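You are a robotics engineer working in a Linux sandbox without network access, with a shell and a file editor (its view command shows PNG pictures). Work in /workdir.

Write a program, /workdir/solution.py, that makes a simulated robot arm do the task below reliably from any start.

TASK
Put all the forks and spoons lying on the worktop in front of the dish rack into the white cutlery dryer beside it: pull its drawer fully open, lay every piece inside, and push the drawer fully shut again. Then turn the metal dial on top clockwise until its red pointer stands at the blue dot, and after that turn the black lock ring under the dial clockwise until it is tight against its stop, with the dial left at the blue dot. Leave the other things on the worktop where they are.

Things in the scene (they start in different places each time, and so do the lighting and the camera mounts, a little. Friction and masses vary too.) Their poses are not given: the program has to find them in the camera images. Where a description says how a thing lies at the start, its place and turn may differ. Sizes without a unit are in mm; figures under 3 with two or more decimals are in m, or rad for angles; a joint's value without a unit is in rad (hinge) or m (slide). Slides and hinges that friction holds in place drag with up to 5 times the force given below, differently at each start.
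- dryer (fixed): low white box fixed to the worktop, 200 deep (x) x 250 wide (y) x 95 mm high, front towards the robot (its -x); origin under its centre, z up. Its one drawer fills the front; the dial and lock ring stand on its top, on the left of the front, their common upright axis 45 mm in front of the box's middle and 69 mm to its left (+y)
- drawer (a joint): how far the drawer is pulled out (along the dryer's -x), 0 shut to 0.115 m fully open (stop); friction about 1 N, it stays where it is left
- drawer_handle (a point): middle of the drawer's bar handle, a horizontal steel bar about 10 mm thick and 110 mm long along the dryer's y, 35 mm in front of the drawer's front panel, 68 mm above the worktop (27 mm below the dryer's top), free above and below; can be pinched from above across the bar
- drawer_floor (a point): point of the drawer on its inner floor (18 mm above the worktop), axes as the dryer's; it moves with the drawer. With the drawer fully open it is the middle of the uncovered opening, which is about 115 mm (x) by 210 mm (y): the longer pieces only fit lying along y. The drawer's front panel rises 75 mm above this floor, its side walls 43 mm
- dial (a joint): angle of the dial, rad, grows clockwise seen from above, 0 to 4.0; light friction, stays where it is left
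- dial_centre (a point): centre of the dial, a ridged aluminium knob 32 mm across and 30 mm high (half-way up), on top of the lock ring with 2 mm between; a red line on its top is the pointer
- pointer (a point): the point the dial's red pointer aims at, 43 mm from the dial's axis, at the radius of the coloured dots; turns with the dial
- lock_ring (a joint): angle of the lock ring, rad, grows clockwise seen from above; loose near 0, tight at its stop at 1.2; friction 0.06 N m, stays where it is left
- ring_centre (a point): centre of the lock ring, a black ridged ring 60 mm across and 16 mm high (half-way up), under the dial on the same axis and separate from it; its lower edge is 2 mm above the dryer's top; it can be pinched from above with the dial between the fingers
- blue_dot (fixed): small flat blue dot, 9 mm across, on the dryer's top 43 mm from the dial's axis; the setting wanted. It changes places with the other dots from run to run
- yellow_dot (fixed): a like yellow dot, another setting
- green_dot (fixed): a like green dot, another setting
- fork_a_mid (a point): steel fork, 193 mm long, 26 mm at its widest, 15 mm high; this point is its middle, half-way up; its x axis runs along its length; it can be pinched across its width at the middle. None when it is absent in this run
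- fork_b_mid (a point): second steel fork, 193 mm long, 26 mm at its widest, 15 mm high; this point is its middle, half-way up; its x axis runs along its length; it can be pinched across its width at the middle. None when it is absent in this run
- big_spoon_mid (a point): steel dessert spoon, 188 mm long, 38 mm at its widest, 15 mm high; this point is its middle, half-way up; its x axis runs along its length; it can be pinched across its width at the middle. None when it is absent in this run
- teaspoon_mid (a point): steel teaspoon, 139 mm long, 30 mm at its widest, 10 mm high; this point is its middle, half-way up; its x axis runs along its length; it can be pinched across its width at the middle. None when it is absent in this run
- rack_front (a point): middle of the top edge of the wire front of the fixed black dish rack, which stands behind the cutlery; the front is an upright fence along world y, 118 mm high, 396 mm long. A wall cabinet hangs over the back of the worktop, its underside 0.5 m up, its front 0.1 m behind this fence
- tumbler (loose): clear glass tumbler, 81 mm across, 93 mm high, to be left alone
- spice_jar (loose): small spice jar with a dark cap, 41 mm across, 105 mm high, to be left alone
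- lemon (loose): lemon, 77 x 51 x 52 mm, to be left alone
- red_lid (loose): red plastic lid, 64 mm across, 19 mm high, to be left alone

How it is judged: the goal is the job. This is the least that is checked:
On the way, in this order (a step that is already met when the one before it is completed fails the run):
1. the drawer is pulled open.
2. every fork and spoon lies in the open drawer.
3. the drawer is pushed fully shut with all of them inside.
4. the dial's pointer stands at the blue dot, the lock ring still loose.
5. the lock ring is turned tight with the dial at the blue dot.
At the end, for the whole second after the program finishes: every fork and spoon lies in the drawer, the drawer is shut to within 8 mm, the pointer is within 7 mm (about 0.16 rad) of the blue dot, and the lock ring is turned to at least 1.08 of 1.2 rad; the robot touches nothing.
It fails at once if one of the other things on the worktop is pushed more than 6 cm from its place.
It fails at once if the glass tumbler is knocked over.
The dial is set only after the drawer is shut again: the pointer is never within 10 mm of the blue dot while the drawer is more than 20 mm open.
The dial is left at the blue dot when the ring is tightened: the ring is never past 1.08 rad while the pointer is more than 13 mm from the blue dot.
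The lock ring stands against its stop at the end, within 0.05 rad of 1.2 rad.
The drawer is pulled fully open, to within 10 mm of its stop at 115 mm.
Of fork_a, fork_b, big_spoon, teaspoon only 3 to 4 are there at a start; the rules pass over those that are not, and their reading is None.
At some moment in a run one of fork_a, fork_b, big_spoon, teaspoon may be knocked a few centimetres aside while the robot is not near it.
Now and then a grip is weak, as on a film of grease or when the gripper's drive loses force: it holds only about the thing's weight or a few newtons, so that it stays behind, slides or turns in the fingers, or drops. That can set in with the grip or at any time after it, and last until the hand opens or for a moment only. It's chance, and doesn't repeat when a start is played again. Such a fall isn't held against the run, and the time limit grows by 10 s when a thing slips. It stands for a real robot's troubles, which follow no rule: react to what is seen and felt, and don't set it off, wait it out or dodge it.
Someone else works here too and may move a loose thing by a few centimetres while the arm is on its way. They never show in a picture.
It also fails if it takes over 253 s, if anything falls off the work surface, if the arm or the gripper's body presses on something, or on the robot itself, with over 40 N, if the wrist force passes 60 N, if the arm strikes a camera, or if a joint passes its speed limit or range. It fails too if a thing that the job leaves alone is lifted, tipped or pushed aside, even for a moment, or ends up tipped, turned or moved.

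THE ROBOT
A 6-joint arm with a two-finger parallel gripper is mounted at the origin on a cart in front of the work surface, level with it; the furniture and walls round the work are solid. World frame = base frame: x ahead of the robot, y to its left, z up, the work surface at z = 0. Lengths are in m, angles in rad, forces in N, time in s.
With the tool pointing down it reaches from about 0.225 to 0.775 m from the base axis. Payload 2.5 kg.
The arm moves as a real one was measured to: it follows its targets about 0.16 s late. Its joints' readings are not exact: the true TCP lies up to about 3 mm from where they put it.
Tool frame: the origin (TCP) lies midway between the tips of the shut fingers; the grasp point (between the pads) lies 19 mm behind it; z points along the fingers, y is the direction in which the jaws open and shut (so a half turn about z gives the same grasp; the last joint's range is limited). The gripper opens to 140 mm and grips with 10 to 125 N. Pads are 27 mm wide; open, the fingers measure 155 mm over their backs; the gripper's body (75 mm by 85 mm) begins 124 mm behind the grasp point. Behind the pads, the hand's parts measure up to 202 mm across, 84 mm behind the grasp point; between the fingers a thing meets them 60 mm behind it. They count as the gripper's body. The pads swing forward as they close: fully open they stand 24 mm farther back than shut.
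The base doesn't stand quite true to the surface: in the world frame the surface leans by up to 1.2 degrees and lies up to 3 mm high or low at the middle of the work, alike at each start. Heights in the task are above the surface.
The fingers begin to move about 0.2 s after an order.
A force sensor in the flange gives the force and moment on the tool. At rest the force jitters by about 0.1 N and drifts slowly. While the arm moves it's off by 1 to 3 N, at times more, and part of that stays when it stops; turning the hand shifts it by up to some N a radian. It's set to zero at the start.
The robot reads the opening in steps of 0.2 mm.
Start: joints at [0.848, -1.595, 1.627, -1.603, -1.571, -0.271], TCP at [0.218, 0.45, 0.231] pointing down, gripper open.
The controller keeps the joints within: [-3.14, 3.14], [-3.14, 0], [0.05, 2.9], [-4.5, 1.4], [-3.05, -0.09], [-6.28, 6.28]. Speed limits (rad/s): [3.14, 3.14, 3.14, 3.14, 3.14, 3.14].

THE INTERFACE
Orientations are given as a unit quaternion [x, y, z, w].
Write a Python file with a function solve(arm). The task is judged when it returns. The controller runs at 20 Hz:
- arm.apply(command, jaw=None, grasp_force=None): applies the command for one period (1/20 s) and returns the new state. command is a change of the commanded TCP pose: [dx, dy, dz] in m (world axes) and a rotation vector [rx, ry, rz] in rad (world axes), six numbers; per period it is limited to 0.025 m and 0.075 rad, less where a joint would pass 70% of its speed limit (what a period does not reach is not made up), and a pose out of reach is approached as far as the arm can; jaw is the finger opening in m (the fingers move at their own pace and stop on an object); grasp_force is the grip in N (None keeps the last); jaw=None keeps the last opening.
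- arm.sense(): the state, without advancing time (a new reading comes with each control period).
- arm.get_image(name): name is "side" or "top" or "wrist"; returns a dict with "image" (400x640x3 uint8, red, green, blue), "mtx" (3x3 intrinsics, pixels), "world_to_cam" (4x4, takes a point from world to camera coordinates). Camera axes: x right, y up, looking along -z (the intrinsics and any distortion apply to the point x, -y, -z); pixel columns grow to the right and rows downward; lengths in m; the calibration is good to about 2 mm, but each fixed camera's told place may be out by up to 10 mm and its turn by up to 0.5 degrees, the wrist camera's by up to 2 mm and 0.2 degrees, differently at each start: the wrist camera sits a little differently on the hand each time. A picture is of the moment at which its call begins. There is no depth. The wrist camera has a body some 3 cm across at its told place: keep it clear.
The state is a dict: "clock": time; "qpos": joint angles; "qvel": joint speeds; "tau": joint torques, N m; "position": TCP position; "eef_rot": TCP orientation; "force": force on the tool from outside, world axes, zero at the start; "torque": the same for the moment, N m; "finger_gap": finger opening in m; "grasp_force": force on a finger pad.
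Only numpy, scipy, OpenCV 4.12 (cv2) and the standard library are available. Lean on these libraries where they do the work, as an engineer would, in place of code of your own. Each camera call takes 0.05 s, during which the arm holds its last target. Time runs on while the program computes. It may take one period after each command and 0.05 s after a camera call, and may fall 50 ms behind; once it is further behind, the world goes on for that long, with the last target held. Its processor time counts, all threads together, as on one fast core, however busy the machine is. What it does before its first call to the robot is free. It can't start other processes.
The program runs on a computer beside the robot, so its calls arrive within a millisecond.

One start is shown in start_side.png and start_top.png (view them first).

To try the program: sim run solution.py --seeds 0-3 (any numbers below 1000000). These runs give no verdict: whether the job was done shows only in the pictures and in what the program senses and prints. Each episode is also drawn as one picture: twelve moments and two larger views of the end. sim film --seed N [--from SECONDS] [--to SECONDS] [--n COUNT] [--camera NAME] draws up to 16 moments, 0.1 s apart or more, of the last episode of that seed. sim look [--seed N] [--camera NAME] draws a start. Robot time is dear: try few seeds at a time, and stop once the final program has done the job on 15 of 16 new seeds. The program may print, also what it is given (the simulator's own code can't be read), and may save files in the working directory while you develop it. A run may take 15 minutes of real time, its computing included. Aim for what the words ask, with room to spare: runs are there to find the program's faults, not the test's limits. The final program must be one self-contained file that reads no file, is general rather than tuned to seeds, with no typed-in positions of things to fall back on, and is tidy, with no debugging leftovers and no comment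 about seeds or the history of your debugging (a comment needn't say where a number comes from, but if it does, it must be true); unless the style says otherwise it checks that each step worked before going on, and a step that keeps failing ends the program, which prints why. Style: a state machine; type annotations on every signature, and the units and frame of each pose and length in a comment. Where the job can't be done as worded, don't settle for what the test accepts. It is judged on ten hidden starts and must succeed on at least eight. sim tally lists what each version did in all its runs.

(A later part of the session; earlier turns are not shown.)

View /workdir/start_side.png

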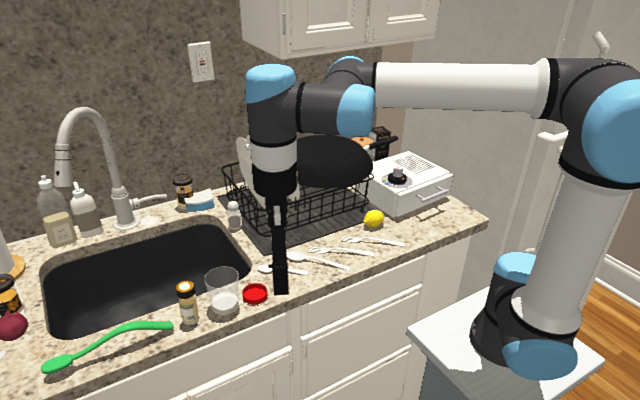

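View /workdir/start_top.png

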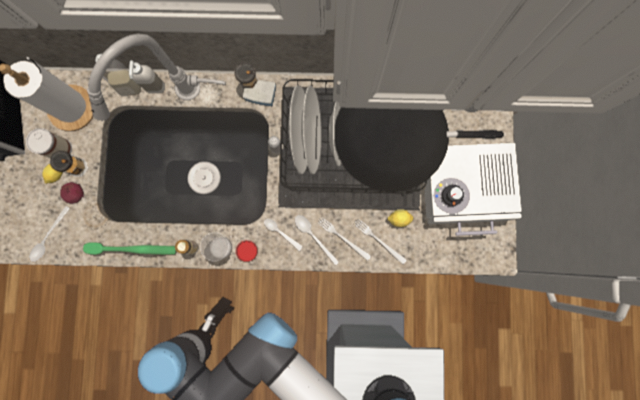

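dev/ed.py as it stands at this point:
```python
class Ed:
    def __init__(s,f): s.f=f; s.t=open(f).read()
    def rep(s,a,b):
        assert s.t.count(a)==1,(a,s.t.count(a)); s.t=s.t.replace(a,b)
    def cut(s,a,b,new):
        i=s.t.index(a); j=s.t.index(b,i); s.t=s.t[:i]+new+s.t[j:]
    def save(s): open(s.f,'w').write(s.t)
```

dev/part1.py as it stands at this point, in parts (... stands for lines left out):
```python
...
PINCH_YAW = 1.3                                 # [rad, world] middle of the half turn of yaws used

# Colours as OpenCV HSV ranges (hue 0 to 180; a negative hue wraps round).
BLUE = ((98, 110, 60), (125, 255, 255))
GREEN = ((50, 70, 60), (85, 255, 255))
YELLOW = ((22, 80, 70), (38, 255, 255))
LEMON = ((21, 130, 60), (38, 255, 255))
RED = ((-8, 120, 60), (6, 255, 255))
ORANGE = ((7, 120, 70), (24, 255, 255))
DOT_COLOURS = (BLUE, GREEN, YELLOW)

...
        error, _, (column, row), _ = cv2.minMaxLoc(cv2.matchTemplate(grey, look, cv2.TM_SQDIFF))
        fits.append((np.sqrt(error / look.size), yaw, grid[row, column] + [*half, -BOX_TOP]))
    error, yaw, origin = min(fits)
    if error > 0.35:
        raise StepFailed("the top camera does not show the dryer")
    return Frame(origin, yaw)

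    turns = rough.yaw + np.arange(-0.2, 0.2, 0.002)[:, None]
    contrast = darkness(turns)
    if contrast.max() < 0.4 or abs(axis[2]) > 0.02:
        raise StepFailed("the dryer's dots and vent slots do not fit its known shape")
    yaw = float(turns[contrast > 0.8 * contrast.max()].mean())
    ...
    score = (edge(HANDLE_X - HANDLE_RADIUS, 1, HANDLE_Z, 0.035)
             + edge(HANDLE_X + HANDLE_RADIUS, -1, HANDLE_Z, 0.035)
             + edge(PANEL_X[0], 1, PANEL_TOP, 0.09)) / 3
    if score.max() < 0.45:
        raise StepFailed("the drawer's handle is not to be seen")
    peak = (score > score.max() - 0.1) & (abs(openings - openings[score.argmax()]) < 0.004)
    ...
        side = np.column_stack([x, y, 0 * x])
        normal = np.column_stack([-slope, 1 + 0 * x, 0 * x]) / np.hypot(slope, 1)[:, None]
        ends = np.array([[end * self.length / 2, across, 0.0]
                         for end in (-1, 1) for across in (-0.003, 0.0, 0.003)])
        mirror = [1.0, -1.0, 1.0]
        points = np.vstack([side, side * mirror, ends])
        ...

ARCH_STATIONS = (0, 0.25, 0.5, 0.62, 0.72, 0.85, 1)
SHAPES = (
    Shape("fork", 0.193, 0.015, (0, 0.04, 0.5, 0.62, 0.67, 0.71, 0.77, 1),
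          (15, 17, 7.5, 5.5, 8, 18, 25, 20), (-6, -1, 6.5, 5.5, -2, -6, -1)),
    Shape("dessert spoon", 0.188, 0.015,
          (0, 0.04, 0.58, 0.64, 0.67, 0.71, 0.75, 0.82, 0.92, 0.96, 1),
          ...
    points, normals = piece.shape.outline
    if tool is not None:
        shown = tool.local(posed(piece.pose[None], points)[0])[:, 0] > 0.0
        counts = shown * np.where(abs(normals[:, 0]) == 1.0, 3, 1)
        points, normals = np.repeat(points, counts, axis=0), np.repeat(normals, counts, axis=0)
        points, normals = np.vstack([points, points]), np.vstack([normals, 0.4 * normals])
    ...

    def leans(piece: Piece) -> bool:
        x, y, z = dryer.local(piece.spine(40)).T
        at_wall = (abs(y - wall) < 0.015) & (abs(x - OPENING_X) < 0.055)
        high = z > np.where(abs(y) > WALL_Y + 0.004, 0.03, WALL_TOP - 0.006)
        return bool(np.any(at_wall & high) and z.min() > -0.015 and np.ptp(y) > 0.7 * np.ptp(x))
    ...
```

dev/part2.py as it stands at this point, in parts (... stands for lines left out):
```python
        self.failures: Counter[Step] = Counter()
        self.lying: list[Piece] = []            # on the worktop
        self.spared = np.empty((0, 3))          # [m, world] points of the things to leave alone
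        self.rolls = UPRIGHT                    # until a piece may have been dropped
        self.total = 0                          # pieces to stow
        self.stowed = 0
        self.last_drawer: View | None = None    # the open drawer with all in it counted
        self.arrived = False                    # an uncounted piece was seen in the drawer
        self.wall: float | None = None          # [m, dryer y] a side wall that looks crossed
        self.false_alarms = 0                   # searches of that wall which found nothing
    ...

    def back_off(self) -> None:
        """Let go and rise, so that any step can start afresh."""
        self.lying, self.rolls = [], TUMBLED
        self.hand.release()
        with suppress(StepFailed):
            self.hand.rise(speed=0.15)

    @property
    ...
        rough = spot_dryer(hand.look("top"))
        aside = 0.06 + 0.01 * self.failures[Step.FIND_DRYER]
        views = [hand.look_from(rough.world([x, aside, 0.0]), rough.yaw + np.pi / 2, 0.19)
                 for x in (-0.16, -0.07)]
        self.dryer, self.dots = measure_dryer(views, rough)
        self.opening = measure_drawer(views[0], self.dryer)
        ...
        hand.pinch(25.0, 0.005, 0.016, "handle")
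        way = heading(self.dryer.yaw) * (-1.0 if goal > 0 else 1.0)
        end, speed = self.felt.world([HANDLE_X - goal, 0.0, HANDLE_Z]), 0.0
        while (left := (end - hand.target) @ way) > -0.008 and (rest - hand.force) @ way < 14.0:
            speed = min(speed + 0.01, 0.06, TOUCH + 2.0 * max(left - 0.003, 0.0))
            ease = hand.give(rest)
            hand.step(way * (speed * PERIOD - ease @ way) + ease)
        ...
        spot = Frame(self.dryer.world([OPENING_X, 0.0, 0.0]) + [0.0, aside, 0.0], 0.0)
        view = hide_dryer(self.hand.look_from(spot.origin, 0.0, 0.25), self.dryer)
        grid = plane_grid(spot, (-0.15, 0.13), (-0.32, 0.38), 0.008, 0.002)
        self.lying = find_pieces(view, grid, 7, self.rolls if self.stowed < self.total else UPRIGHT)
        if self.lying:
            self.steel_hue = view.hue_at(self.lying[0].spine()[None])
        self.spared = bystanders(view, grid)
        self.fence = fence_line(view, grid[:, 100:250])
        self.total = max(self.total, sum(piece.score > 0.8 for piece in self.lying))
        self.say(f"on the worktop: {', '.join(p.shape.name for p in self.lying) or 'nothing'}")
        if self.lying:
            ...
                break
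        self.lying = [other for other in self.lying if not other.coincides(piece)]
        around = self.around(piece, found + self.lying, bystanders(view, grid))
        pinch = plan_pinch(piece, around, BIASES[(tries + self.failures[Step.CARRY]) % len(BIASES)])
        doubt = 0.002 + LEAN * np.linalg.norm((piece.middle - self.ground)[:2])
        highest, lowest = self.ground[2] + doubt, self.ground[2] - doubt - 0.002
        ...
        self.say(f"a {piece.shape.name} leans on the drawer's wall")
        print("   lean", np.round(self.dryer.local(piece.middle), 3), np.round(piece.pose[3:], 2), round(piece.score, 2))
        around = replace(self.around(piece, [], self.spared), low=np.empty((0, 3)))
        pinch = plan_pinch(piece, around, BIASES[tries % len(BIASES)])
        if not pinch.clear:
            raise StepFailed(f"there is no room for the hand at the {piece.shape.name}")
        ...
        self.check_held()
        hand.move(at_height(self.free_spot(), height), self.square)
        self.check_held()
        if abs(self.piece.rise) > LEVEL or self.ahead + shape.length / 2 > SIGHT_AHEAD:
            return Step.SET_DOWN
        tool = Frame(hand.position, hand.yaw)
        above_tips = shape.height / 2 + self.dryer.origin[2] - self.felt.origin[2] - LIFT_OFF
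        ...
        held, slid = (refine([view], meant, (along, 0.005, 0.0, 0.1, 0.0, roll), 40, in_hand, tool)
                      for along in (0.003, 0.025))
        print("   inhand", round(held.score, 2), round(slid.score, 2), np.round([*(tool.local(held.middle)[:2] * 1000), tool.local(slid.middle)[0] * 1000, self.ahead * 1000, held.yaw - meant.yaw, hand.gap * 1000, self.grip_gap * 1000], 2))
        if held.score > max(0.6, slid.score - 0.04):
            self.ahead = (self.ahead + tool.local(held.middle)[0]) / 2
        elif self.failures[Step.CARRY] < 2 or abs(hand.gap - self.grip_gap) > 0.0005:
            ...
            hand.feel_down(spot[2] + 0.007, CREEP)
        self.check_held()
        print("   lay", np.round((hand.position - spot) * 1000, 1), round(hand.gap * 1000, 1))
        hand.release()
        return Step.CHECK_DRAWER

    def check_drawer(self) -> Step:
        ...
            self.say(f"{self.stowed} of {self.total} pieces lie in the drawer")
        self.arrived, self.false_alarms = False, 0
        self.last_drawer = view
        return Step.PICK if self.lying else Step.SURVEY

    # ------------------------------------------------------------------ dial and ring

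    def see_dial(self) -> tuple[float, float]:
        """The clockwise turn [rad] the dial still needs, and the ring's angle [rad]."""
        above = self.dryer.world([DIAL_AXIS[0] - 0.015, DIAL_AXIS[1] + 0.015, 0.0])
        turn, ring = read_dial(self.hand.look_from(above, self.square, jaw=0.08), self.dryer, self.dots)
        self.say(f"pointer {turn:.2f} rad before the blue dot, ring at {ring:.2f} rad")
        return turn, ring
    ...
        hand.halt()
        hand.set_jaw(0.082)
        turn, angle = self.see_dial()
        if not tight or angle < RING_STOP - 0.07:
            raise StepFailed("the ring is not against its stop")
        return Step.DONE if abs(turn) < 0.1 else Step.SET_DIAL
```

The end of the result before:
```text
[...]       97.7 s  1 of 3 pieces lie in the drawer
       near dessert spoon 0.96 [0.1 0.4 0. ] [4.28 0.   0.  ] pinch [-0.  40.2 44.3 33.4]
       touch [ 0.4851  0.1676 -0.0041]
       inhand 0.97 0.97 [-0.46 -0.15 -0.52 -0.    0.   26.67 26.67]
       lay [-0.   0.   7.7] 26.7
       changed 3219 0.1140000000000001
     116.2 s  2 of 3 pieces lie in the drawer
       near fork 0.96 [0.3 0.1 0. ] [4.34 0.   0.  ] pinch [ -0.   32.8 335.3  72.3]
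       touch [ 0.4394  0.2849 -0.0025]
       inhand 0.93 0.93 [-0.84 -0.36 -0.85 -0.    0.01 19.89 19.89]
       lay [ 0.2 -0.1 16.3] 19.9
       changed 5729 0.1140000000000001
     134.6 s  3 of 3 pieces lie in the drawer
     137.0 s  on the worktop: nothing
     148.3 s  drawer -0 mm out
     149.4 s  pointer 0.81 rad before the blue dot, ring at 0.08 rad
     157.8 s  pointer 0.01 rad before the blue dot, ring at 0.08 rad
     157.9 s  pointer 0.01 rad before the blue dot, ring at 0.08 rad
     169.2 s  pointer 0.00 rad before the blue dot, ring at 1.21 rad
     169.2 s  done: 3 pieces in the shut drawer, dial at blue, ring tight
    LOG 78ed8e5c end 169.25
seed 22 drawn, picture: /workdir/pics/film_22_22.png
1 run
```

```bash
cd /workdir/dev; cat > t9.py <<'E'
from part1 import *
import pickle
out=[]
for n,i,ah in (('78ed8e5c',7,0),('78ed8e5c',11,17),('725fb431',11,0),('84eccd5c',24,0),('f447620b',16,0),('9052dde7',7,0)):
    shots,log=pickle.load(open(f'logs/{n}.pkl','rb')); sh=SHAPES[0]
    s=shots[i]['state']; a=Rotation.from_quat(s['eef_rot']).apply([1,0,0]); tool=Frame(s['position'],np.arctan2(a[1],a[0])); v=View(shots[i])
    m=Piece(sh,tool.world([ah/1000,0,sh.height/2+.002]),tool.yaw)
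    p,g=(refine([v],m,(al, 0.005, 0.0, 0.1, 0.0,0),40,in_hand,tool) for al in (.003,.025)); print(p.score,g.score,tool.local(p.middle)[0]*1000-ah,tool.local(g.middle)[0]*1000-ah)
    im=cv2.resize(v.image[40:240,305:375,::-1],None,fx=4,fy=4,interpolation=cv2.INTER_CUBIC)
    for q in v.project(posed(p.pose[None],p.shape.outline[0])[0]): cv2.circle(im,(int((q[0]-305+.5)*4),int((q[1]-40+.5)*4)),2,(0,0,255),-1)
    out.append(im)
cv2.imwrite('m.png',np.hstack(out))
E
python3 t9.py
```

View /workdir/dev/m.png

```text
0.6810619235038757 0.6992895007133484 -0.5583893099071419 -16.05246538841921
0.8369300365447998 0.8484386801719666 2.9939136670799016 3.343422849923801
0.7268159985542297 0.7263199090957642 1.3785899173756277 1.3566303581143608
0.7317179441452026 0.7417564392089844 -0.0601843286544192 6.723042120892977
0.7642561793327332 0.7644026875495911 0.6925651560646112 0.7547470088905167
0.8145775198936462 0.8146694302558899 -1.7514651625087037 -1.7214332661391123
```

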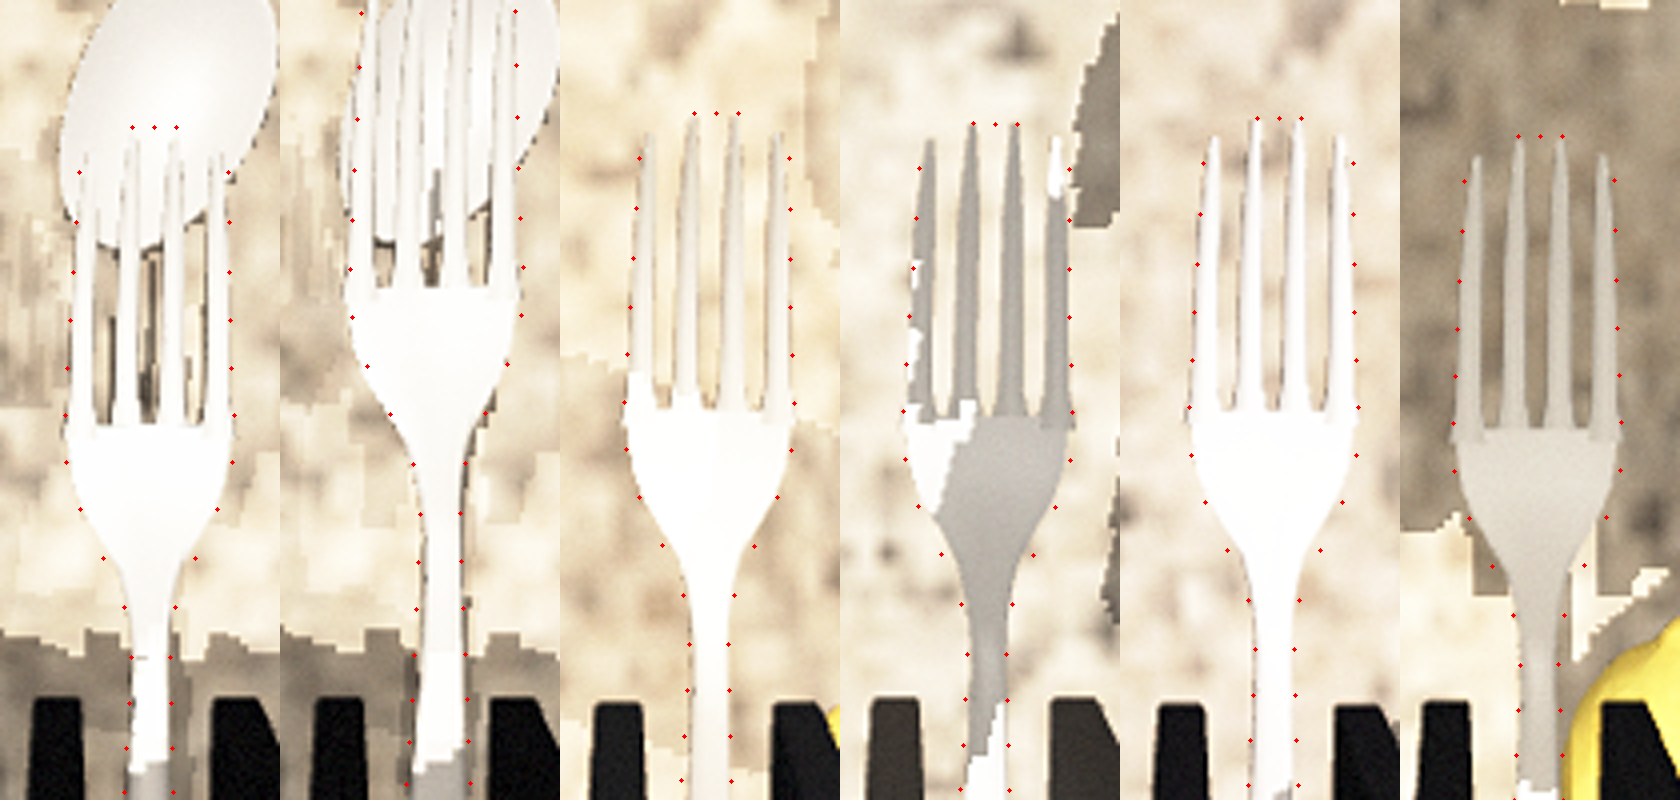

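```bash
cd /workdir/dev; python3 - <<'E'
from ed import Ed
e=Ed('part1.py')
e.rep("(0, 0.04, 0.5, 0.62, 0.67, 0.71, 0.77, 1),\n          (15, 17, 7.5, 5.5, 8, 18, 25, 20)","(0, 0.04, 0.5, 0.62, 0.67, 0.695, 0.725, 0.77, 0.97, 1),\n          (15, 17, 7, 5.2, 7, 11, 20, 25, 20, 19)")
e.rep("(-0.003, 0.0, 0.003)","(-0.003, -0.0025, 0.0025, 0.003)")
e.rep("== 1.0, 3, 1)","== 1.0, 2, 1)")
e.rep("(abs(x - OPENING_X) < 0.055)","(abs(x - OPENING_X) < 0.05)")
e.rep("((98, 110, 60)","((98, 100, 45)"); e.rep("((50, 70, 60)","((50, 60, 45)"); e.rep("((22, 80, 70)","((20, 70, 50)"); e.rep("((-8, 120, 60)","((-8, 110, 45)"); e.rep("((7, 120, 70)","((7, 120, 55)")
e.save()
e=Ed('part2.py')
e.rep("slid.score - 0.04","slid.score - 0.06")
e.rep("for x in (-0.16, -0.07)","for x in (-0.17, -0.085)")
e.rep('''        while (left := (end - hand.target) @ way) > -0.008 and (rest - hand.force) @ way < 14.0:
''','''        while (left := (end - hand.target) @ way) > -0.008:
            if (rest - hand.force) @ way > 14.0 or not 0.005 < hand.gap < 0.018:
                break   # at the stop, or the fingers are losing the bar
''')
e.rep("self.lying, self.rolls = [], TUMBLED","self.upset, self.rolls = True, TUMBLED")
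e.rep("        self.rolls = UPRIGHT ","        self.upset = False                      # something went wrong since they were surveyed\n        self.rolls = UPRIGHT ")
e.rep("Step.PICK if self.lying else Step.SURVEY","Step.PICK if self.lying and not self.upset else Step.SURVEY")
e.rep("        self.lying = find_pieces(view, grid, 7, self.rolls if self.stowed < self.total else UPRIGHT)\n",
"""        expected = self.stowed < self.total or not self.total
        found = find_pieces(view, grid, 7, self.rolls if expected else UPRIGHT)
        self.lying, self.upset = [piece for piece in found if expected or piece.score > SURE], False
""")
e.rep("piece.score > 0.8 for","piece.score > SURE for")
e.rep("LEVEL = ","SURE = 0.8                              # an outline that fits this well is surely a piece\nLEVEL = ")
e.rep("BIASES[(tries + self.failures[Step.CARRY]) % len(BIASES)]","BIASES[tries % len(BIASES)]")
e.rep("> SIGHT_AHEAD:\n            return Step.SET_DOWN","> SIGHT_AHEAD:\n            raise StepFailed(f\"the {shape.name} is held aslant or by its end\")")
e.rep("        hand.release()\n        return Step.CHECK_DRAWER","        hand.release()\n        self.arrived = True\n        return Step.CHECK_DRAWER")
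e.rep("# an uncounted piece was seen in the drawer","# a piece not yet counted has reached the drawer")
e.rep("        above = self.dryer.world([DIAL_AXIS[0] - 0.015, DIAL_AXIS[1] + 0.015, 0.0])\n","        tries = self.failures[Step.SET_DIAL] + self.failures[Step.TIGHTEN_RING]\n        above = self.dryer.world([DIAL_AXIS[0] - 0.015 * (1 + tries % 3), DIAL_AXIS[1] + 0.015, 0.0])\n")
e.rep("RING_STOP - 0.07","RING_STOP - 0.045")
e.save()
E
cat > fin.sh <<'E'
#!/bin/sh
cd /workdir/dev; cat part1.py part2.py | grep -v "print([\"']   " > ../solution.py; python3 -m pyflakes ../solution.py
E
chmod +x fin.sh; ./fin.sh; python3 t9.py
cat > t10.py <<'E'
src=open('part1.py').read().replace("    if score.max() < 0.45:","    LAST.append(round(float(score.max()),2))\n    if score.max() < 0.45:").replace("    if error > 0.35:","    LAST.append(round(float(error),2))\n    if error > 0.35:").replace("    if contrast.max() < 0.4 or","    LAST.append(round(float(contrast.max()),2))\n    if contrast.max() < 0.4 or")
exec(src); import glob,pickle
for f in glob.glob('logs/*'):
    LAST=[]; shots,_=pickle.load(open(f,'rb')); V=[View(s) for s in shots]; d,dots=measure_dryer(V[1:3],spot_dryer(V[0])); p=shots[3]['state']['position']
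    o=[round(measure_drawer(V[i],d)*1000,1) for i,v in enumerate(shots) if i==1 or np.linalg.norm(v['state']['position']-p)<.002]
    print(f,LAST,o,np.round(read_dial(V[-1],d,dots),3) if abs(shots[-1]['state']['finger_gap']-.08)<.002 else '')
E
python3 t10.py; cat ../solution.py
```

```text
0.7533737421035767 0.7535386681556702 -1.4727778412471089 -1.4555172644983045
0.8382103443145752 0.8506394624710083 2.1898717745457787 3.326855036545677
0.7639755606651306 0.7642882466316223 0.8071862509544862 0.8369877874257144
0.8223385214805603 0.8222638964653015 -0.06327674973730779 -0.07828614658833008
0.8625873923301697 0.8626323342323303 0.5262331132913315 0.5299400224456231
0.8995028734207153 0.8995238542556763 -2.2498267956842937 -2.270211548204858
logs/414e26f9.pkl [0.22, 1.03, 0.84, 0.93, 0.93, 0.93, 0.93, 0.92, 0.9] [7.0, 113.8, 113.8, 113.8, 113.8, 113.8, -0.2] [0.006 1.22 ]
logs/7e73f14c.pkl [0.22, 0.89, 0.8, 0.92, 0.92, 0.92, 0.92, 0.92, 0.8] [10.8, 114.0, 114.0, 114.0, 114.0, 114.0, -0.2] [0.002 1.208]
logs/9052dde7.pkl [0.24, 1.18, 0.87, 0.91, 0.91, 0.91, 0.91, 0.8] [15.8, 114.3, 114.3, 114.3, 114.3, -0.2] [-0.012  1.211]
logs/725fb431.pkl [0.23, 1.32, 0.85, 0.92, 0.92, 0.92, 0.92, 0.84] [6.0, 114.3, 114.3, 114.3, 114.3, -0.7] [-0.006  1.206]
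logs/84eccd5c.pkl [0.22, 1.15, 0.84, 0.9, 0.9, 0.9, 0.9, 0.9, 0.9, 0.85] [5.0, 114.5, 114.5, 114.5, 114.5, 114.8, 114.5, -0.2] [0.02  1.199]
logs/292688ad.pkl [0.24, 0.75, 0.86, 0.9, 0.9, 0.9, 0.9, 0.9, 0.9, 0.83] [17.3, 114.5, 114.5, 114.5, 114.5, 114.5, 114.5, -0.7] [0.005 1.213]
logs/5e6d07db.pkl [0.18, 1.21, 0.83, 0.93] [19.0, 114.5] [0.015 1.209]
logs/f447620b.pkl [0.19, 1.21, 0.97, 0.98, 0.98, 0.98, 0.98, 0.97] [16.5, 113.8, 113.8, 113.8, 113.5, -1.0] [-0.004  1.216]
logs/78ed8e5c.pkl [0.22, 1.14, 0.94, 0.96, 0.96, 0.96, 0.96, 0.96, 0.96, 0.95] [17.0, 114.0, 114.0, 114.0, 114.0, 114.0, 114.0, -0.2] [0.004 1.209]
logs/a33b9173.pkl [0.24, 1.1, 0.84, 0.89, 0.89, 0.89, 0.89, 0.87] [18.8, 114.0, 114.0, 114.0, 114.0, -0.5] [0.004 1.213]
"""Load the cutlery into the dryer, shut its drawer, set the dial and tighten the lock ring.

Lengths are in m, angles in rad, forces in N, moments in N m and times in s.
Frames:
  world  robot base: x ahead, y left, z up.
  dryer  origin on the worktop under the box's centre, drawer towards -x, z up.
  piece  origin at the middle of a fork or spoon, x from handle to head, z up.
  tool   origin at the TCP, z along the fingers, jaws along y, wrist camera on the +x side.
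The tool always points down. A "yaw" is the direction of a frame's x axis about world z.
"""
from __future__ import annotations

from collections import Counter
from contextlib import suppress
from dataclasses import dataclass, replace
from enum import Enum, auto
from functools import cache, cached_property
from itertools import product
from typing import Any, Callable, Sequence

import cv2
import numpy as np
from scipy.optimize import differential_evolution, least_squares
from scipy.spatial import KDTree
from scipy.spatial.distance import cdist
from scipy.spatial.transform import Rotation

Array = np.ndarray
Vector = Sequence[float] | np.ndarray
Colour = tuple[tuple[int, int, int], tuple[int, int, int]]

cv2.setNumThreads(1)

# The dryer [m, dryer frame].
BOX_HALF = (0.100, 0.125)
BOX_TOP = 0.095
DIAL_AXIS = (-0.045, 0.069)
DOT_RADIUS = 0.043
RING_TOP = 0.113
DIAL_TOP = 0.145
VENT_X = (-0.0504, 0.067)                       # front and back end of the vent slots
VENT_Y = -0.0192 - 0.0109 * np.arange(9)        # centre lines of the vent slots
PANEL_X = (-0.115, -0.103)                      # outer and inner face of the shut front panel
PANEL_TOP = 0.093
HANDLE_X, HANDLE_Z, HANDLE_RADIUS = -0.150, 0.068, 0.005   # bar of the shut drawer
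TRAVEL = 0.115
FLOOR_Z = 0.018
WALL_TOP = 0.061
WALL_Y = 0.105                                  # inner faces of the drawer's side walls
OPENING_X = -0.159                              # middle of the uncovered opening
RING_STOP = 1.2                                 # [rad] clockwise from the dryer's front

FENCE_TOP = 0.118                               # [m] height of the rack's front
MAT_LIP = 0.038                                 # [m] the rack's mat reaches this far before its fence

# The hand [m, tool frame].
PAD_HALF, FINGER_THICK = 0.0135, 0.0075
KNUCKLE_HALF, KNUCKLE_OUT = 0.020, 0.036        # along x, and along y beyond the pad's face
KNUCKLE_UP = 0.060                              # the fingers are slim for this far from their tips
CAMERA_AHEAD, CAMERA_ASIDE = 0.076, -0.013      # x and y of the wrist camera
SIGHT_AHEAD = 0.126                             # x up to which it sees a piece in the fingers
WIDE = 0.14                                     # jaw opening that leaves the view free
PINCH_YAW = 1.3                                 # [rad, world] middle of the half turn of yaws used

# Colours as OpenCV HSV ranges (hue 0 to 180; a negative hue wraps round).
BLUE = ((98, 100, 45), (125, 255, 255))
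GREEN = ((50, 60, 45), (85, 255, 255))
YELLOW = ((20, 70, 50), (38, 255, 255))
LEMON = ((21, 130, 60), (38, 255, 255))
RED = ((-8, 110, 45), (6, 255, 255))
ORANGE = ((7, 120, 55), (24, 255, 255))
DOT_COLOURS = (BLUE, GREEN, YELLOW)


class StepFailed(Exception):
    """A step did not have the effect it should; the message says what was found instead."""


def wrap(angle: float, period: float = 2 * np.pi) -> float:
    """The angle [rad] brought within half a period of zero."""
    return (angle + period / 2) % period - period / 2


def heading(yaw: float) -> Array:
    """Horizontal unit vector [world] at a yaw [rad]."""
    return np.array([np.cos(yaw), np.sin(yaw), 0.0])


def up(height: float) -> Array:
    """Upward offset [m, world]."""
    return np.array([0.0, 0.0, height])


def at_height(point: Vector, z: float) -> Array:
    """The point [m, world] moved vertically to the height z [m, world]."""
    return np.array([point[0], point[1], z])


@dataclass(frozen=True)
class Frame:
    """An upright frame."""

    origin: Array   # [m, world]
    yaw: float      # [rad, world]

    @cached_property
    def axes(self) -> Array:
        return Rotation.from_euler("z", self.yaw).as_matrix()

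    def world(self, points: Vector) -> Array:
        """Points [m, this frame] in the world frame."""
        return np.asarray(points) @ self.axes.T + self.origin

    def local(self, points: Vector) -> Array:
        """Points [m, world] in this frame."""
        return (np.asarray(points) - self.origin) @ self.axes


# ---------------------------------------------------------------------------- pictures

class View:
    """One calibrated picture."""

    def __init__(self, shot: dict[str, Any]) -> None:
        self.image = np.asarray(shot["image"])
        world_to_cam = np.asarray(shot["world_to_cam"])
        self.matrix = np.asarray(shot["mtx"]) @ np.diag([1.0, -1.0, -1.0]) @ world_to_cam[:3]
        self.clear = np.zeros(self.image.shape[:2], np.float32)     # 1 where the worktop may show
        self.clear[1:-1, 1:-1] = 1.0

    def project(self, points: Array) -> Array:
        """Pixels (column, row) of points [m, world]."""
        scaled = points @ self.matrix[:, :3].T + self.matrix[:, 3]
        return scaled[..., :2] / scaled[..., 2:]

    def sample(self, picture: Array, points: Array) -> Array:
        """Values of a per-pixel map at a 2-D array of points [m, world]."""
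        return cv2.remap(picture, self.project(points).astype(np.float32), None,
                         cv2.INTER_LINEAR, borderMode=cv2.BORDER_REPLICATE)

    def hide(self, corners: Array) -> None:
        """Mark the pixels covered by the convex solid with these corners [m, world]."""
        hull = cv2.convexHull(np.rint(self.project(corners)).astype(np.int32))
        cv2.fillConvexPoly(self.clear, hull, 0.0)

    def hue_at(self, points: Array) -> Array:
        """Median hue over a 2-D array of points [m, world]."""
        return np.median(self.sample(self.hue, points), axis=(0, 1))

    @cached_property
    def logs(self) -> Array:
        """Logarithm of the colours, in which a shadow is about a constant offset."""
        return np.log(cv2.GaussianBlur(self.image.astype(np.float32), (0, 0), 0.7) + 20.0)

    @cached_property
    def neutral(self) -> Array:
        """High on steel and low on the warm stone of the worktop, in light or shade."""
        return -5.0 * np.clip(self.logs[..., 0] - self.logs[..., 2], -0.05, 0.45)

    @cached_property
    def steel(self) -> Array:
        """High where a pixel is bright and neutral, unlike the stone or the dark mat."""
        return self.logs[..., 1] + self.neutral

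    @cached_property
    def dark(self) -> Array:
        """High on a piece that is in the hand's shadow while the worktop behind it is lit."""
        return -2.0 * self.logs[..., 1]

    @cached_property
    def hue(self) -> Array:
        """The logarithms less their mean: the colour without its brightness."""
        return cv2.GaussianBlur(self.logs - self.logs.mean(axis=2, keepdims=True), (0, 0), 0.7)


def plane_grid(frame: Frame, x: Vector, y: Vector, z: float, step: float) -> Array:
    """Points [m, world] of a level grid, rows along x; ranges, z and step [m] are in `frame`."""
    xs, ys = np.meshgrid(np.arange(*x, step), np.arange(*y, step), indexing="ij")
    return frame.world(np.dstack([xs, ys, np.full_like(xs, z)]))


def colour_mask(view: View, grid: Array, colour: Colour) -> Array:
    """Non-zero where the grid [m, world] shows a colour."""
    hsv = cv2.cvtColor(view.sample(view.image, grid), cv2.COLOR_RGB2HSV).astype(np.int16)
    hsv[..., 0] -= 180 * (hsv[..., 0] > 160).astype(np.int16)
    return cv2.inRange(hsv, *colour)


def colour_patch(view: View, grid: Array, colour: Colour, least: int) -> Array:
    """Grid points [m, world] of the largest patch of a colour, of at least `least` points."""
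    count, labels, stats, _ = cv2.connectedComponentsWithStats(colour_mask(view, grid, colour))
    if count < 2 or stats[1:, cv2.CC_STAT_AREA].max() < least:
        raise StepFailed("a coloured mark on the dryer is not to be seen")
    return grid[labels == 1 + np.argmax(stats[1:, cv2.CC_STAT_AREA])]


def maximise(score: Callable[[Array], Array], reach: Vector, rounds: int) -> tuple[Array, float]:
    """The best parameters within `reach` of zero, and their score; `score` rates rows at once."""
    best = differential_evolution(
        lambda unit: -score(unit.T * reach), [(-1.0, 1.0)] * len(reach), x0=np.zeros(len(reach)),
        maxiter=rounds, popsize=16, tol=1e-3, recombination=0.9, polish=False, vectorized=True,
        updating="deferred", rng=0)
    return best.x * reach, -float(best.fun)


def posed(poses: Array, points: Array) -> Array:
    """Body points [m] in the world, per row (x, y, z [m], yaw, rise of the x axis, roll [rad])."""
    turns = Rotation.from_euler("ZYX", poses[:, 3:] * [1.0, -1.0, 1.0]).as_matrix()
    return points @ turns.transpose(0, 2, 1) + poses[:, None, :3]


# ---------------------------------------------------------------------------- seeing the dryer

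def spot_dryer(top: View) -> Frame:
    """Rough pose of the dryer: the best match of its top within the arm's reach."""
    step, half = 0.003, (0.111, 0.135)
    grid = plane_grid(Frame(np.zeros(3), 0.0), (0.2, 0.95), (-0.8, 0.8), BOX_TOP, step)
    steel = top.sample(top.steel, grid)
    grey = np.exp(np.minimum(steel - np.percentile(steel, 98), 0.0)).astype(np.float32)
    fits = []
    for yaw in np.radians(np.arange(-21, 22, 3)):
        patch = plane_grid(Frame(np.zeros(3), -yaw), (-half[0], half[0]), (-half[1], half[1]), 0, step)
        x, y = patch[..., 0], patch[..., 1]
        from_dial = np.hypot(x - DIAL_AXIS[0], y - DIAL_AXIS[1])
        vent = (x > VENT_X[0]) & (x < VENT_X[1]) & (y > VENT_Y[-1]) & (y < VENT_Y[0])
        beyond = (abs(x) > BOX_HALF[0]) | (abs(y) > BOX_HALF[1])
        look = np.select([from_dial < 0.032, from_dial < 0.051, vent, beyond],
                         [0.35, 0.7, 0.75, 0.35], 1.0).astype(np.float32)
        error, _, (column, row), _ = cv2.minMaxLoc(cv2.matchTemplate(grey, look, cv2.TM_SQDIFF))
        fits.append((np.sqrt(error / look.size), yaw, grid[row, column] + [*half, -BOX_TOP]))
    error, yaw, origin = min(fits)
    if error > 0.35:
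        raise StepFailed("the top camera does not show the dryer")
    return Frame(origin, yaw)


def dial_grid(dryer: Frame, radius: float, z: float) -> Array:
    """Fine grid [m, world] round the dial's axis; radius and height z [m] in the dryer frame."""
    x, y = DIAL_AXIS
    return plane_grid(dryer, (x - radius, x + radius), (y - radius, y + radius), z, 0.0004)


def measure_dryer(views: Sequence[View], rough: Frame) -> tuple[Frame, Array]:
    """The dryer's exact pose and its dots' mean place [m, dryer], from two wrist views."""
    grid = dial_grid(rough, 0.068, BOX_TOP)
    dots = []
    for colour in DOT_COLOURS:
        pixels = [v.project(colour_patch(v, grid, colour, 100).mean(axis=0)) for v in views]
        point = cv2.triangulatePoints(views[0].matrix, views[1].matrix, *pixels)[:, 0]
        dots.append(point[:3] / point[3])
    dots = np.array(dots)
    axis = least_squares(lambda c: np.linalg.norm(dots[:, :2] - c, axis=1) - DOT_RADIUS,
                         rough.world([*DIAL_AXIS, 0.0])[:2]).x
    axis = at_height(axis, dots[:, 2].mean() - BOX_TOP)

    xs, ys = np.meshgrid(np.linspace(VENT_X[0] + 0.002, VENT_X[1] - 0.002, 8), VENT_Y)
    slots = np.column_stack([xs.ravel() - DIAL_AXIS[0], ys.ravel() - DIAL_AXIS[1],
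                             np.full(xs.size, BOX_TOP)])
    beside = np.array([0.0, (VENT_Y[0] - VENT_Y[1]) / 2, 0.0])

    def darkness(turns: Array) -> Array:
        poses = np.column_stack([np.tile(axis, (len(turns), 1)), turns, np.zeros((len(turns), 2))])
        total = 0.0
        for view in views:
            left, on, right = (view.sample(view.logs[..., 1], posed(poses, slots + side * beside))
                               for side in (1, 0, -1))
            total = total + np.mean(np.minimum(left, right) - on, axis=1)
        return total / len(views)

    turns = rough.yaw + np.arange(-0.2, 0.2, 0.002)[:, None]
    contrast = darkness(turns)
    if contrast.max() < 0.4 or abs(axis[2]) > 0.02:
        raise StepFailed("the dryer's dots and vent slots do not fit its known shape")
    yaw = float(turns[contrast > 0.8 * contrast.max()].mean())
    dryer = Frame(Frame(axis, yaw).world([-DIAL_AXIS[0], -DIAL_AXIS[1], 0.0]), yaw)
    return dryer, dryer.local(dots.mean(axis=0))


def measure_drawer(view: View, dryer: Frame) -> float:
    """How far [m] the drawer is out, from the edges of its handle and its front panel."""
    openings = np.arange(-0.008, TRAVEL + 0.01, 0.0005)

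    def band(x: float, z: float, half_length: float) -> Array:
        xs, ys = np.meshgrid(x - openings, np.linspace(-half_length, half_length, 40),
                             indexing="ij")
        return view.sample(view.steel, dryer.world(np.dstack([xs, ys, np.full_like(xs, z)])))

    def edge(x: float, inward: float, z: float, half_length: float) -> Array:
        step = band(x + 0.002 * inward, z, half_length) - band(x - 0.002 * inward, z, half_length)
        return np.tanh(step / 0.6).mean(axis=1)

    score = (edge(HANDLE_X - HANDLE_RADIUS, 1, HANDLE_Z, 0.035)
< truncated lines 309-1061 >
...     self.total = max(self.total, sum(piece.score > SURE for piece in self.lying))
        self.say(f"on the worktop: {', '.join(p.shape.name for p in self.lying) or 'nothing'}")
        if self.lying:
            return Step.PICK
        if not self.total:
            raise StepFailed("no cutlery is to be seen")
        return Step.SHUT_DRAWER if self.stowed >= self.total else Step.RESCUE

    def around(self, piece: Piece, pieces: Sequence[Piece], spared: Array) -> Around:
        """What is round a piece, given the pieces and the spared points [m, world] that were seen."""
        def patch(frame: Frame, x: Vector, y: Vector, top: float) -> Array:
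            return plane_grid(frame, x, y, top, 0.004).reshape(-1, 3)

        front = np.subtract(PANEL_X, TRAVEL)
        wall = patch(self.dryer, (front[1], -BOX_HALF[0]), (WALL_Y - 0.04, WALL_Y + 0.014), WALL_TOP)
        return Around(
            np.vstack([wall, *(other.footprint() for other in pieces if not other.coincides(piece))]),
            spared,
            np.vstack([patch(self.dryer, front + (0.0, 0.002), (-0.122, 0.123), PANEL_TOP),
                       patch(self.dryer, (-BOX_HALF[0], -0.07), (-0.123, 0.126), BOX_TOP),
                       patch(Frame(np.array([self.fence, self.dryer.origin[1], 0.0]), 0.0),
                             (0.0, 0.02), (0.15, 0.58), FENCE_TOP)]))

    def pick(self) -> Step:
        """Choose a piece, find it again from above, for it may have been moved, and take it."""
        self.lying.sort(key=lambda piece: (
            not plan_pinch(piece, self.around(piece, self.lying, self.spared)).clear, piece.middle[1]))
        tries = self.failures[Step.PICK]
        piece = self.lying.pop(tries // 2 % len(self.lying))
        for _ in range(3):
            known, yaw = piece, pinch_yaw(piece)
            view = self.hand.look_from(known.middle + 0.025 * heading(yaw), yaw, CRUISE_Z + 0.01)
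            grid = plane_grid(Frame(known.middle, yaw), (-0.17, 0.15), (-0.11, 0.11), 0.0, 0.002)
            found = find_pieces(hide_dryer(view, self.dryer), grid, 4, TUMBLED if known.roll else UPRIGHT)
            if not found:
                raise StepFailed(f"the {known.shape.name} is no longer where it was")
            piece = min(found, key=lambda fit: np.linalg.norm(fit.middle - known.middle))
            if np.linalg.norm(piece.middle - known.middle) < 0.025:
                break
        self.lying = [other for other in self.lying if not other.coincides(piece)]
        around = self.around(piece, found + self.lying, bystanders(view, grid))
        pinch = plan_pinch(piece, around, BIASES[tries % len(BIASES)])
        doubt = 0.002 + LEAN * np.linalg.norm((piece.middle - self.ground)[:2])
        highest, lowest = self.ground[2] + doubt, self.ground[2] - doubt - 0.002
        if not pinch.clear:
            self.drag_free(piece, around, highest)
            raise StepFailed(f"the {piece.shape.name} had no room for the fingers and was drawn aside")
        if self.come_down(piece, pinch, highest, lowest):
            if self.hand.position[2] > highest + 0.002:
                raise StepFailed(f"a finger landed on something at the {piece.shape.name}")
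            self.ground = self.hand.position
        self.take(pinch)
        self.draw_clear(piece, pinch, around)
        return Step.CARRY

    def rescue(self) -> Step:
        """Take a piece that has fallen onto a side wall of the drawer."""
        tries = self.failures[Step.RESCUE]
        wall, shapes = (WALL_Y, SHAPES) if self.wall is None else (self.wall, [self.piece.shape])
        views = [self.hand.look_from(self.dryer.world([OPENING_X + x, wall + 0.03 + 0.01 * tries, 0.0]),
                                     self.square, 0.22) for x in (0.0, -0.06, 0.05)]
        maps = at_drawer(self.steel_hue, self.floor_hue)
        piece = find_leaning(views, self.dryer, wall, shapes, maps)
        if piece is None:
            self.false_alarms += 1
            raise StepFailed("a piece is missing, and none is to be found on the drawer's wall")
        self.say(f"a {piece.shape.name} leans on the drawer's wall")
        around = replace(self.around(piece, [], self.spared), low=np.empty((0, 3)))
        pinch = plan_pinch(piece, around, BIASES[tries % len(BIASES)])
        if not pinch.clear:
            raise StepFailed(f"there is no room for the hand at the {piece.shape.name}")
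        z = pinch.tool.origin[2] + self.felt.origin[2] - self.dryer.origin[2]
        self.come_down(piece, pinch, z + 0.012, z - 0.014, maps)
        self.take(pinch)
        self.arrived = False
        return Step.CARRY

    def come_down(self, piece: Piece, pinch: Pinch, highest: float, lowest: float,
                  maps: Maps = on_worktop) -> bool:
        """Lower the fingers at a piece to a support between two heights [m, world]; True if felt."""
        hand = self.hand
        hover = highest + 0.062
        hand.move(at_height(pinch.tool.origin, max(self.felt.origin[2] + CARRY_Z, hover + 0.02)),
                  pinch.tool.yaw, pinch.jaw, settle=False)
        hand.set_jaw(pinch.jaw)
        hand.move(at_height(pinch.tool.origin, hover), speed=0.2)

        # Seen from this near, the error in the camera's aim hardly counts.
        near = refine([hand.look()], piece, (0.004, 0.009, 0.0, 0.05, 0.0, 0.0), 30, maps, pinch.tool)
        if near.score < 0.5:
            raise StepFailed(f"the {piece.shape.name} is not between the fingers")
        self.piece, self.ahead = near, pinch.ahead
        spot = pinch.tool.origin + near.middle - piece.middle
        hand.move(at_height(spot, hover), settle=False)
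        if pinch.high_room > 0.005:
            hand.move(at_height(spot, highest + (0.016 if pinch.low_room > 0.003 else 0.026)), speed=0.15)
        hand.settle()
        return hand.feel_down(highest, CREEP) or hand.feel_down(lowest, TOUCH)

    def take(self, pinch: Pinch) -> None:
        """Close the fingers on the piece, just off whatever they came down on."""
        hand = self.hand
        hand.move(hand.target + up(LIFT_OFF))
        hand.pinch(30.0, HELD_GAP, pinch.jaw, self.piece.shape.name)
        self.grip_gap = hand.gap

    def drag_free(self, piece: Piece, around: Around, ground: float) -> None:
        """Press on a hemmed-in piece with shut fingers and draw it to where it can be pinched.

        `ground` [m, world] is the highest that the worktop can be there.
        """
        hand = self.hand
        press = max((pinch_at(piece, share * piece.shape.length, 0.0, around) for share in (0.05, 0.0, -0.1, 0.15)),
                    key=lambda pinch: min(pinch.high_room, 0.002))
        slide = plan_slide(piece, press, around, lambda moved: (
            pinch_at(moved, 0.0, moved.shape.girth(PAD_HALF) + 0.010, around).clear
            and clearance(moved.footprint(), np.vstack([around.low, around.spared])) > 0.012))
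        if slide is None or not press.high_room >= 0.0:
            raise StepFailed(f"there is no way to get at the {piece.shape.name}")
        self.come_down(piece, replace(press, low_room=0.0), ground + piece.shape.height, ground - 0.008)
        hand.drag(slide)

    def draw_clear(self, piece: Piece, pinch: Pinch, around: Around) -> None:
        """Slide the piece in hand out from under the drawer or the lemon, so that it lifts freely."""
        def is_free(moved: Piece) -> bool:
            x, y, _ = self.dryer.local(moved.footprint()).T
            under_drawer = (x > PANEL_X[0] - TRAVEL - 0.012) & (y < BOX_HALF[1] + 0.008)
            return not under_drawer.any() and clearance(moved.footprint(), around.spared) > 0.005

        slide = plan_slide(piece, replace(pinch, jaw=self.hand.gap), around, is_free)
        if slide is None:
            raise StepFailed(f"the {piece.shape.name} cannot be drawn out into the open")
        if slide.any():
            self.hand.move(self.hand.target + slide + up(0.001), speed=0.06)

    def free_spot(self) -> Array:
        """A place [m, world] near the drawer with room for a piece lying along the dryer's y."""
        things = np.vstack([self.spared, *(piece.footprint() for piece in self.lying)])
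        spots = plane_grid(self.felt, (OPENING_X - 0.04, OPENING_X), (BESIDE_Y, 0.5), 0.0, 0.01)
        return max(spots.reshape(-1, 3), key=lambda spot: (
            min(room(Frame(spot, self.square).local(things), 0.11, 0.0, 0.02), 0.025)
            - 0.02 * np.linalg.norm(spot - spots[1, 0])))

    def check_held(self) -> None:
        if self.hand.gap < HELD_GAP:
            raise StepFailed(f"the {self.piece.shape.name} slipped out of the fingers")

    def carry(self) -> Step:
        """Bring the piece beside the drawer, in line with it, and see how it sits in the fingers."""
        hand, shape = self.hand, self.piece.shape
        turn = 0.0 if np.cos(self.piece.yaw - hand.target_yaw) > 0 else np.pi
        height = max(self.felt.origin[2] + CARRY_Z, hand.target[2] + 0.075)
        hand.rise(height, speed=0.2)
        self.check_held()
        hand.move(at_height(self.free_spot(), height), self.square)
        self.check_held()
        if abs(self.piece.rise) > LEVEL or self.ahead + shape.length / 2 > SIGHT_AHEAD:
            raise StepFailed(f"the {shape.name} is held aslant or by its end")
        tool = Frame(hand.position, hand.yaw)
        above_tips = shape.height / 2 + self.dryer.origin[2] - self.felt.origin[2] - LIFT_OFF
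        meant = Piece(shape, tool.world([self.ahead, 0.0, above_tips]), tool.yaw + turn)
        roll = 1.5 if self.piece.roll else 0.0
        view = hand.look()
        held, slid = (refine([view], meant, (along, 0.005, 0.0, 0.1, 0.0, roll), 40, in_hand, tool)
                      for along in (0.003, 0.025))
        if held.score > max(0.6, slid.score - 0.06):
            self.ahead = (self.ahead + tool.local(held.middle)[0]) / 2
        elif self.failures[Step.CARRY] < 2 or abs(hand.gap - self.grip_gap) > 0.0005:
            # After two new grips a doubtful picture gives way to fingers that felt no change.
            raise StepFailed(f"the {shape.name} has slid or turned in the fingers")
        return Step.LAY

    def set_down(self) -> Step:
        """Put the piece back on the worktop for a new grip, so lightly held that it swings level."""
        hand = self.hand
        hand.rise(self.felt.origin[2] + CARRY_Z, speed=0.1)
        hand.move(at_height(self.free_spot() - self.ahead * heading(self.square), hand.target[2]),
                  self.square)
        hand.step(grip=SOFT_GRIP)
        if not hand.feel_down(self.ground[2] + 0.028, 0.04, 8.0):
            hand.feel_down(self.ground[2] + 0.008, CREEP, 8.0)
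        self.back_off()
        return Step.SURVEY

    def lay(self) -> Step:
        """Lower the piece into its lane of the drawer and let go."""
        hand = self.hand
        spot = self.felt.world([OPENING_X + LANES[self.stowed % len(LANES)], -self.ahead, FLOOR_Z])
        hand.move(at_height(spot, hand.target[2]))
        self.check_held()
        if not hand.feel_down(spot[2] + (0.034 if self.stowed else 0.016), 0.06, 5.0):
            hand.feel_down(spot[2] + 0.007, CREEP)
        self.check_held()
        hand.release()
        self.arrived = True
        return Step.CHECK_DRAWER

    def check_drawer(self) -> Step:
        """See that the drawer is still open, that nothing lies on its walls, and what is new in it."""
        view = self.see_drawer()
        if self.opening < TRAVEL - 0.005:
            return Step.OPEN_DRAWER
        self.arrived |= changed_area(view, self.last_drawer, self.dryer) > 0.0005
        self.wall = crossed_wall(view, self.last_drawer, self.dryer) if self.false_alarms < 2 else None
        if self.wall is not None:
            return Step.RESCUE
        if self.arrived:
            self.stowed += 1
            self.failures.clear()
            self.say(f"{self.stowed} of {self.total} pieces lie in the drawer")
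        self.arrived, self.false_alarms = False, 0
        self.last_drawer = view
        return Step.PICK if self.lying and not self.upset else Step.SURVEY

    # ------------------------------------------------------------------ dial and ring

    def see_dial(self) -> tuple[float, float]:
        """The clockwise turn [rad] the dial still needs, and the ring's angle [rad]."""
        tries = self.failures[Step.SET_DIAL] + self.failures[Step.TIGHTEN_RING]
        above = self.dryer.world([DIAL_AXIS[0] - 0.015 * (1 + tries % 3), DIAL_AXIS[1] + 0.015, 0.0])
        turn, ring = read_dial(self.hand.look_from(above, self.square, jaw=0.08), self.dryer, self.dots)
        self.say(f"pointer {turn:.2f} rad before the blue dot, ring at {ring:.2f} rad")
        return turn, ring

    def straddle(self, z: float, yaw: float, jaw: float) -> None:
        """Lower the open fingers round the dial's axis to the height z [m, dryer]; jaw [m]."""
        hand = self.hand
        hand.move(self.felt.world([*DIAL_AXIS, DIAL_TOP + 0.012]), yaw, jaw)
        hand.set_jaw(jaw)
        hand.move(self.felt.world([*DIAL_AXIS, z + 0.016]), speed=0.05, limit=8.0)
        if hand.feel_down(self.felt.origin[2] + z, CREEP):
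            raise StepFailed("the fingers landed on the dial or the ring")

    def set_dial(self) -> Step:
        hand = self.hand
        turn, _ = self.see_dial()
        if abs(turn) > 0.06:
            stroke = float(np.clip(turn, -2.0, 2.0))
            self.straddle(RING_TOP + 0.009, self.square + stroke / 2, 0.052)
            rest = hand.force
            hand.pinch(25.0, 0.026, 0.038, "dial")
            count = int(abs(stroke) / 0.6 / PERIOD) + 1
            for _ in range(count):
                hand.step(hand.give(rest), -stroke / count)
            hand.settle()
            hand.set_jaw(0.052)
            if abs(self.see_dial()[0]) > 0.06:
                raise StepFailed("the pointer is not at the blue dot yet")
        return Step.TIGHTEN_RING

    def tighten_ring(self) -> Step:
        """Turn the ring until its stop is felt; the jaws sweep past the rack's side, not towards it."""
        hand = self.hand
        turn, angle = self.see_dial()
        if abs(turn) > 0.1:
            return Step.SET_DIAL
        self.straddle(BOX_TOP + 0.002, self.square + 0.2 - max(angle, 0.0) / 2, 0.082)
        rest = hand.force
        hand.pinch(40.0, 0.052, 0.067, "lock ring")
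        end, twist = hand.target_yaw - (RING_STOP - angle), hand.twist
        while (left := hand.target_yaw - end) > -0.2 and hand.twist - twist < 0.9:
            hand.step(hand.give(rest), -min(0.5, 0.1 + 2.0 * max(left - 0.1, 0.0)) * PERIOD)
        tight = hand.twist - twist >= 0.9
        hand.halt()
        hand.set_jaw(0.082)
        turn, angle = self.see_dial()
        if not tight or angle < RING_STOP - 0.045:
            raise StepFailed("the ring is not against its stop")
        return Step.DONE if abs(turn) < 0.1 else Step.SET_DIAL


def solve(arm: Any) -> None:
    Job(arm).run()
```

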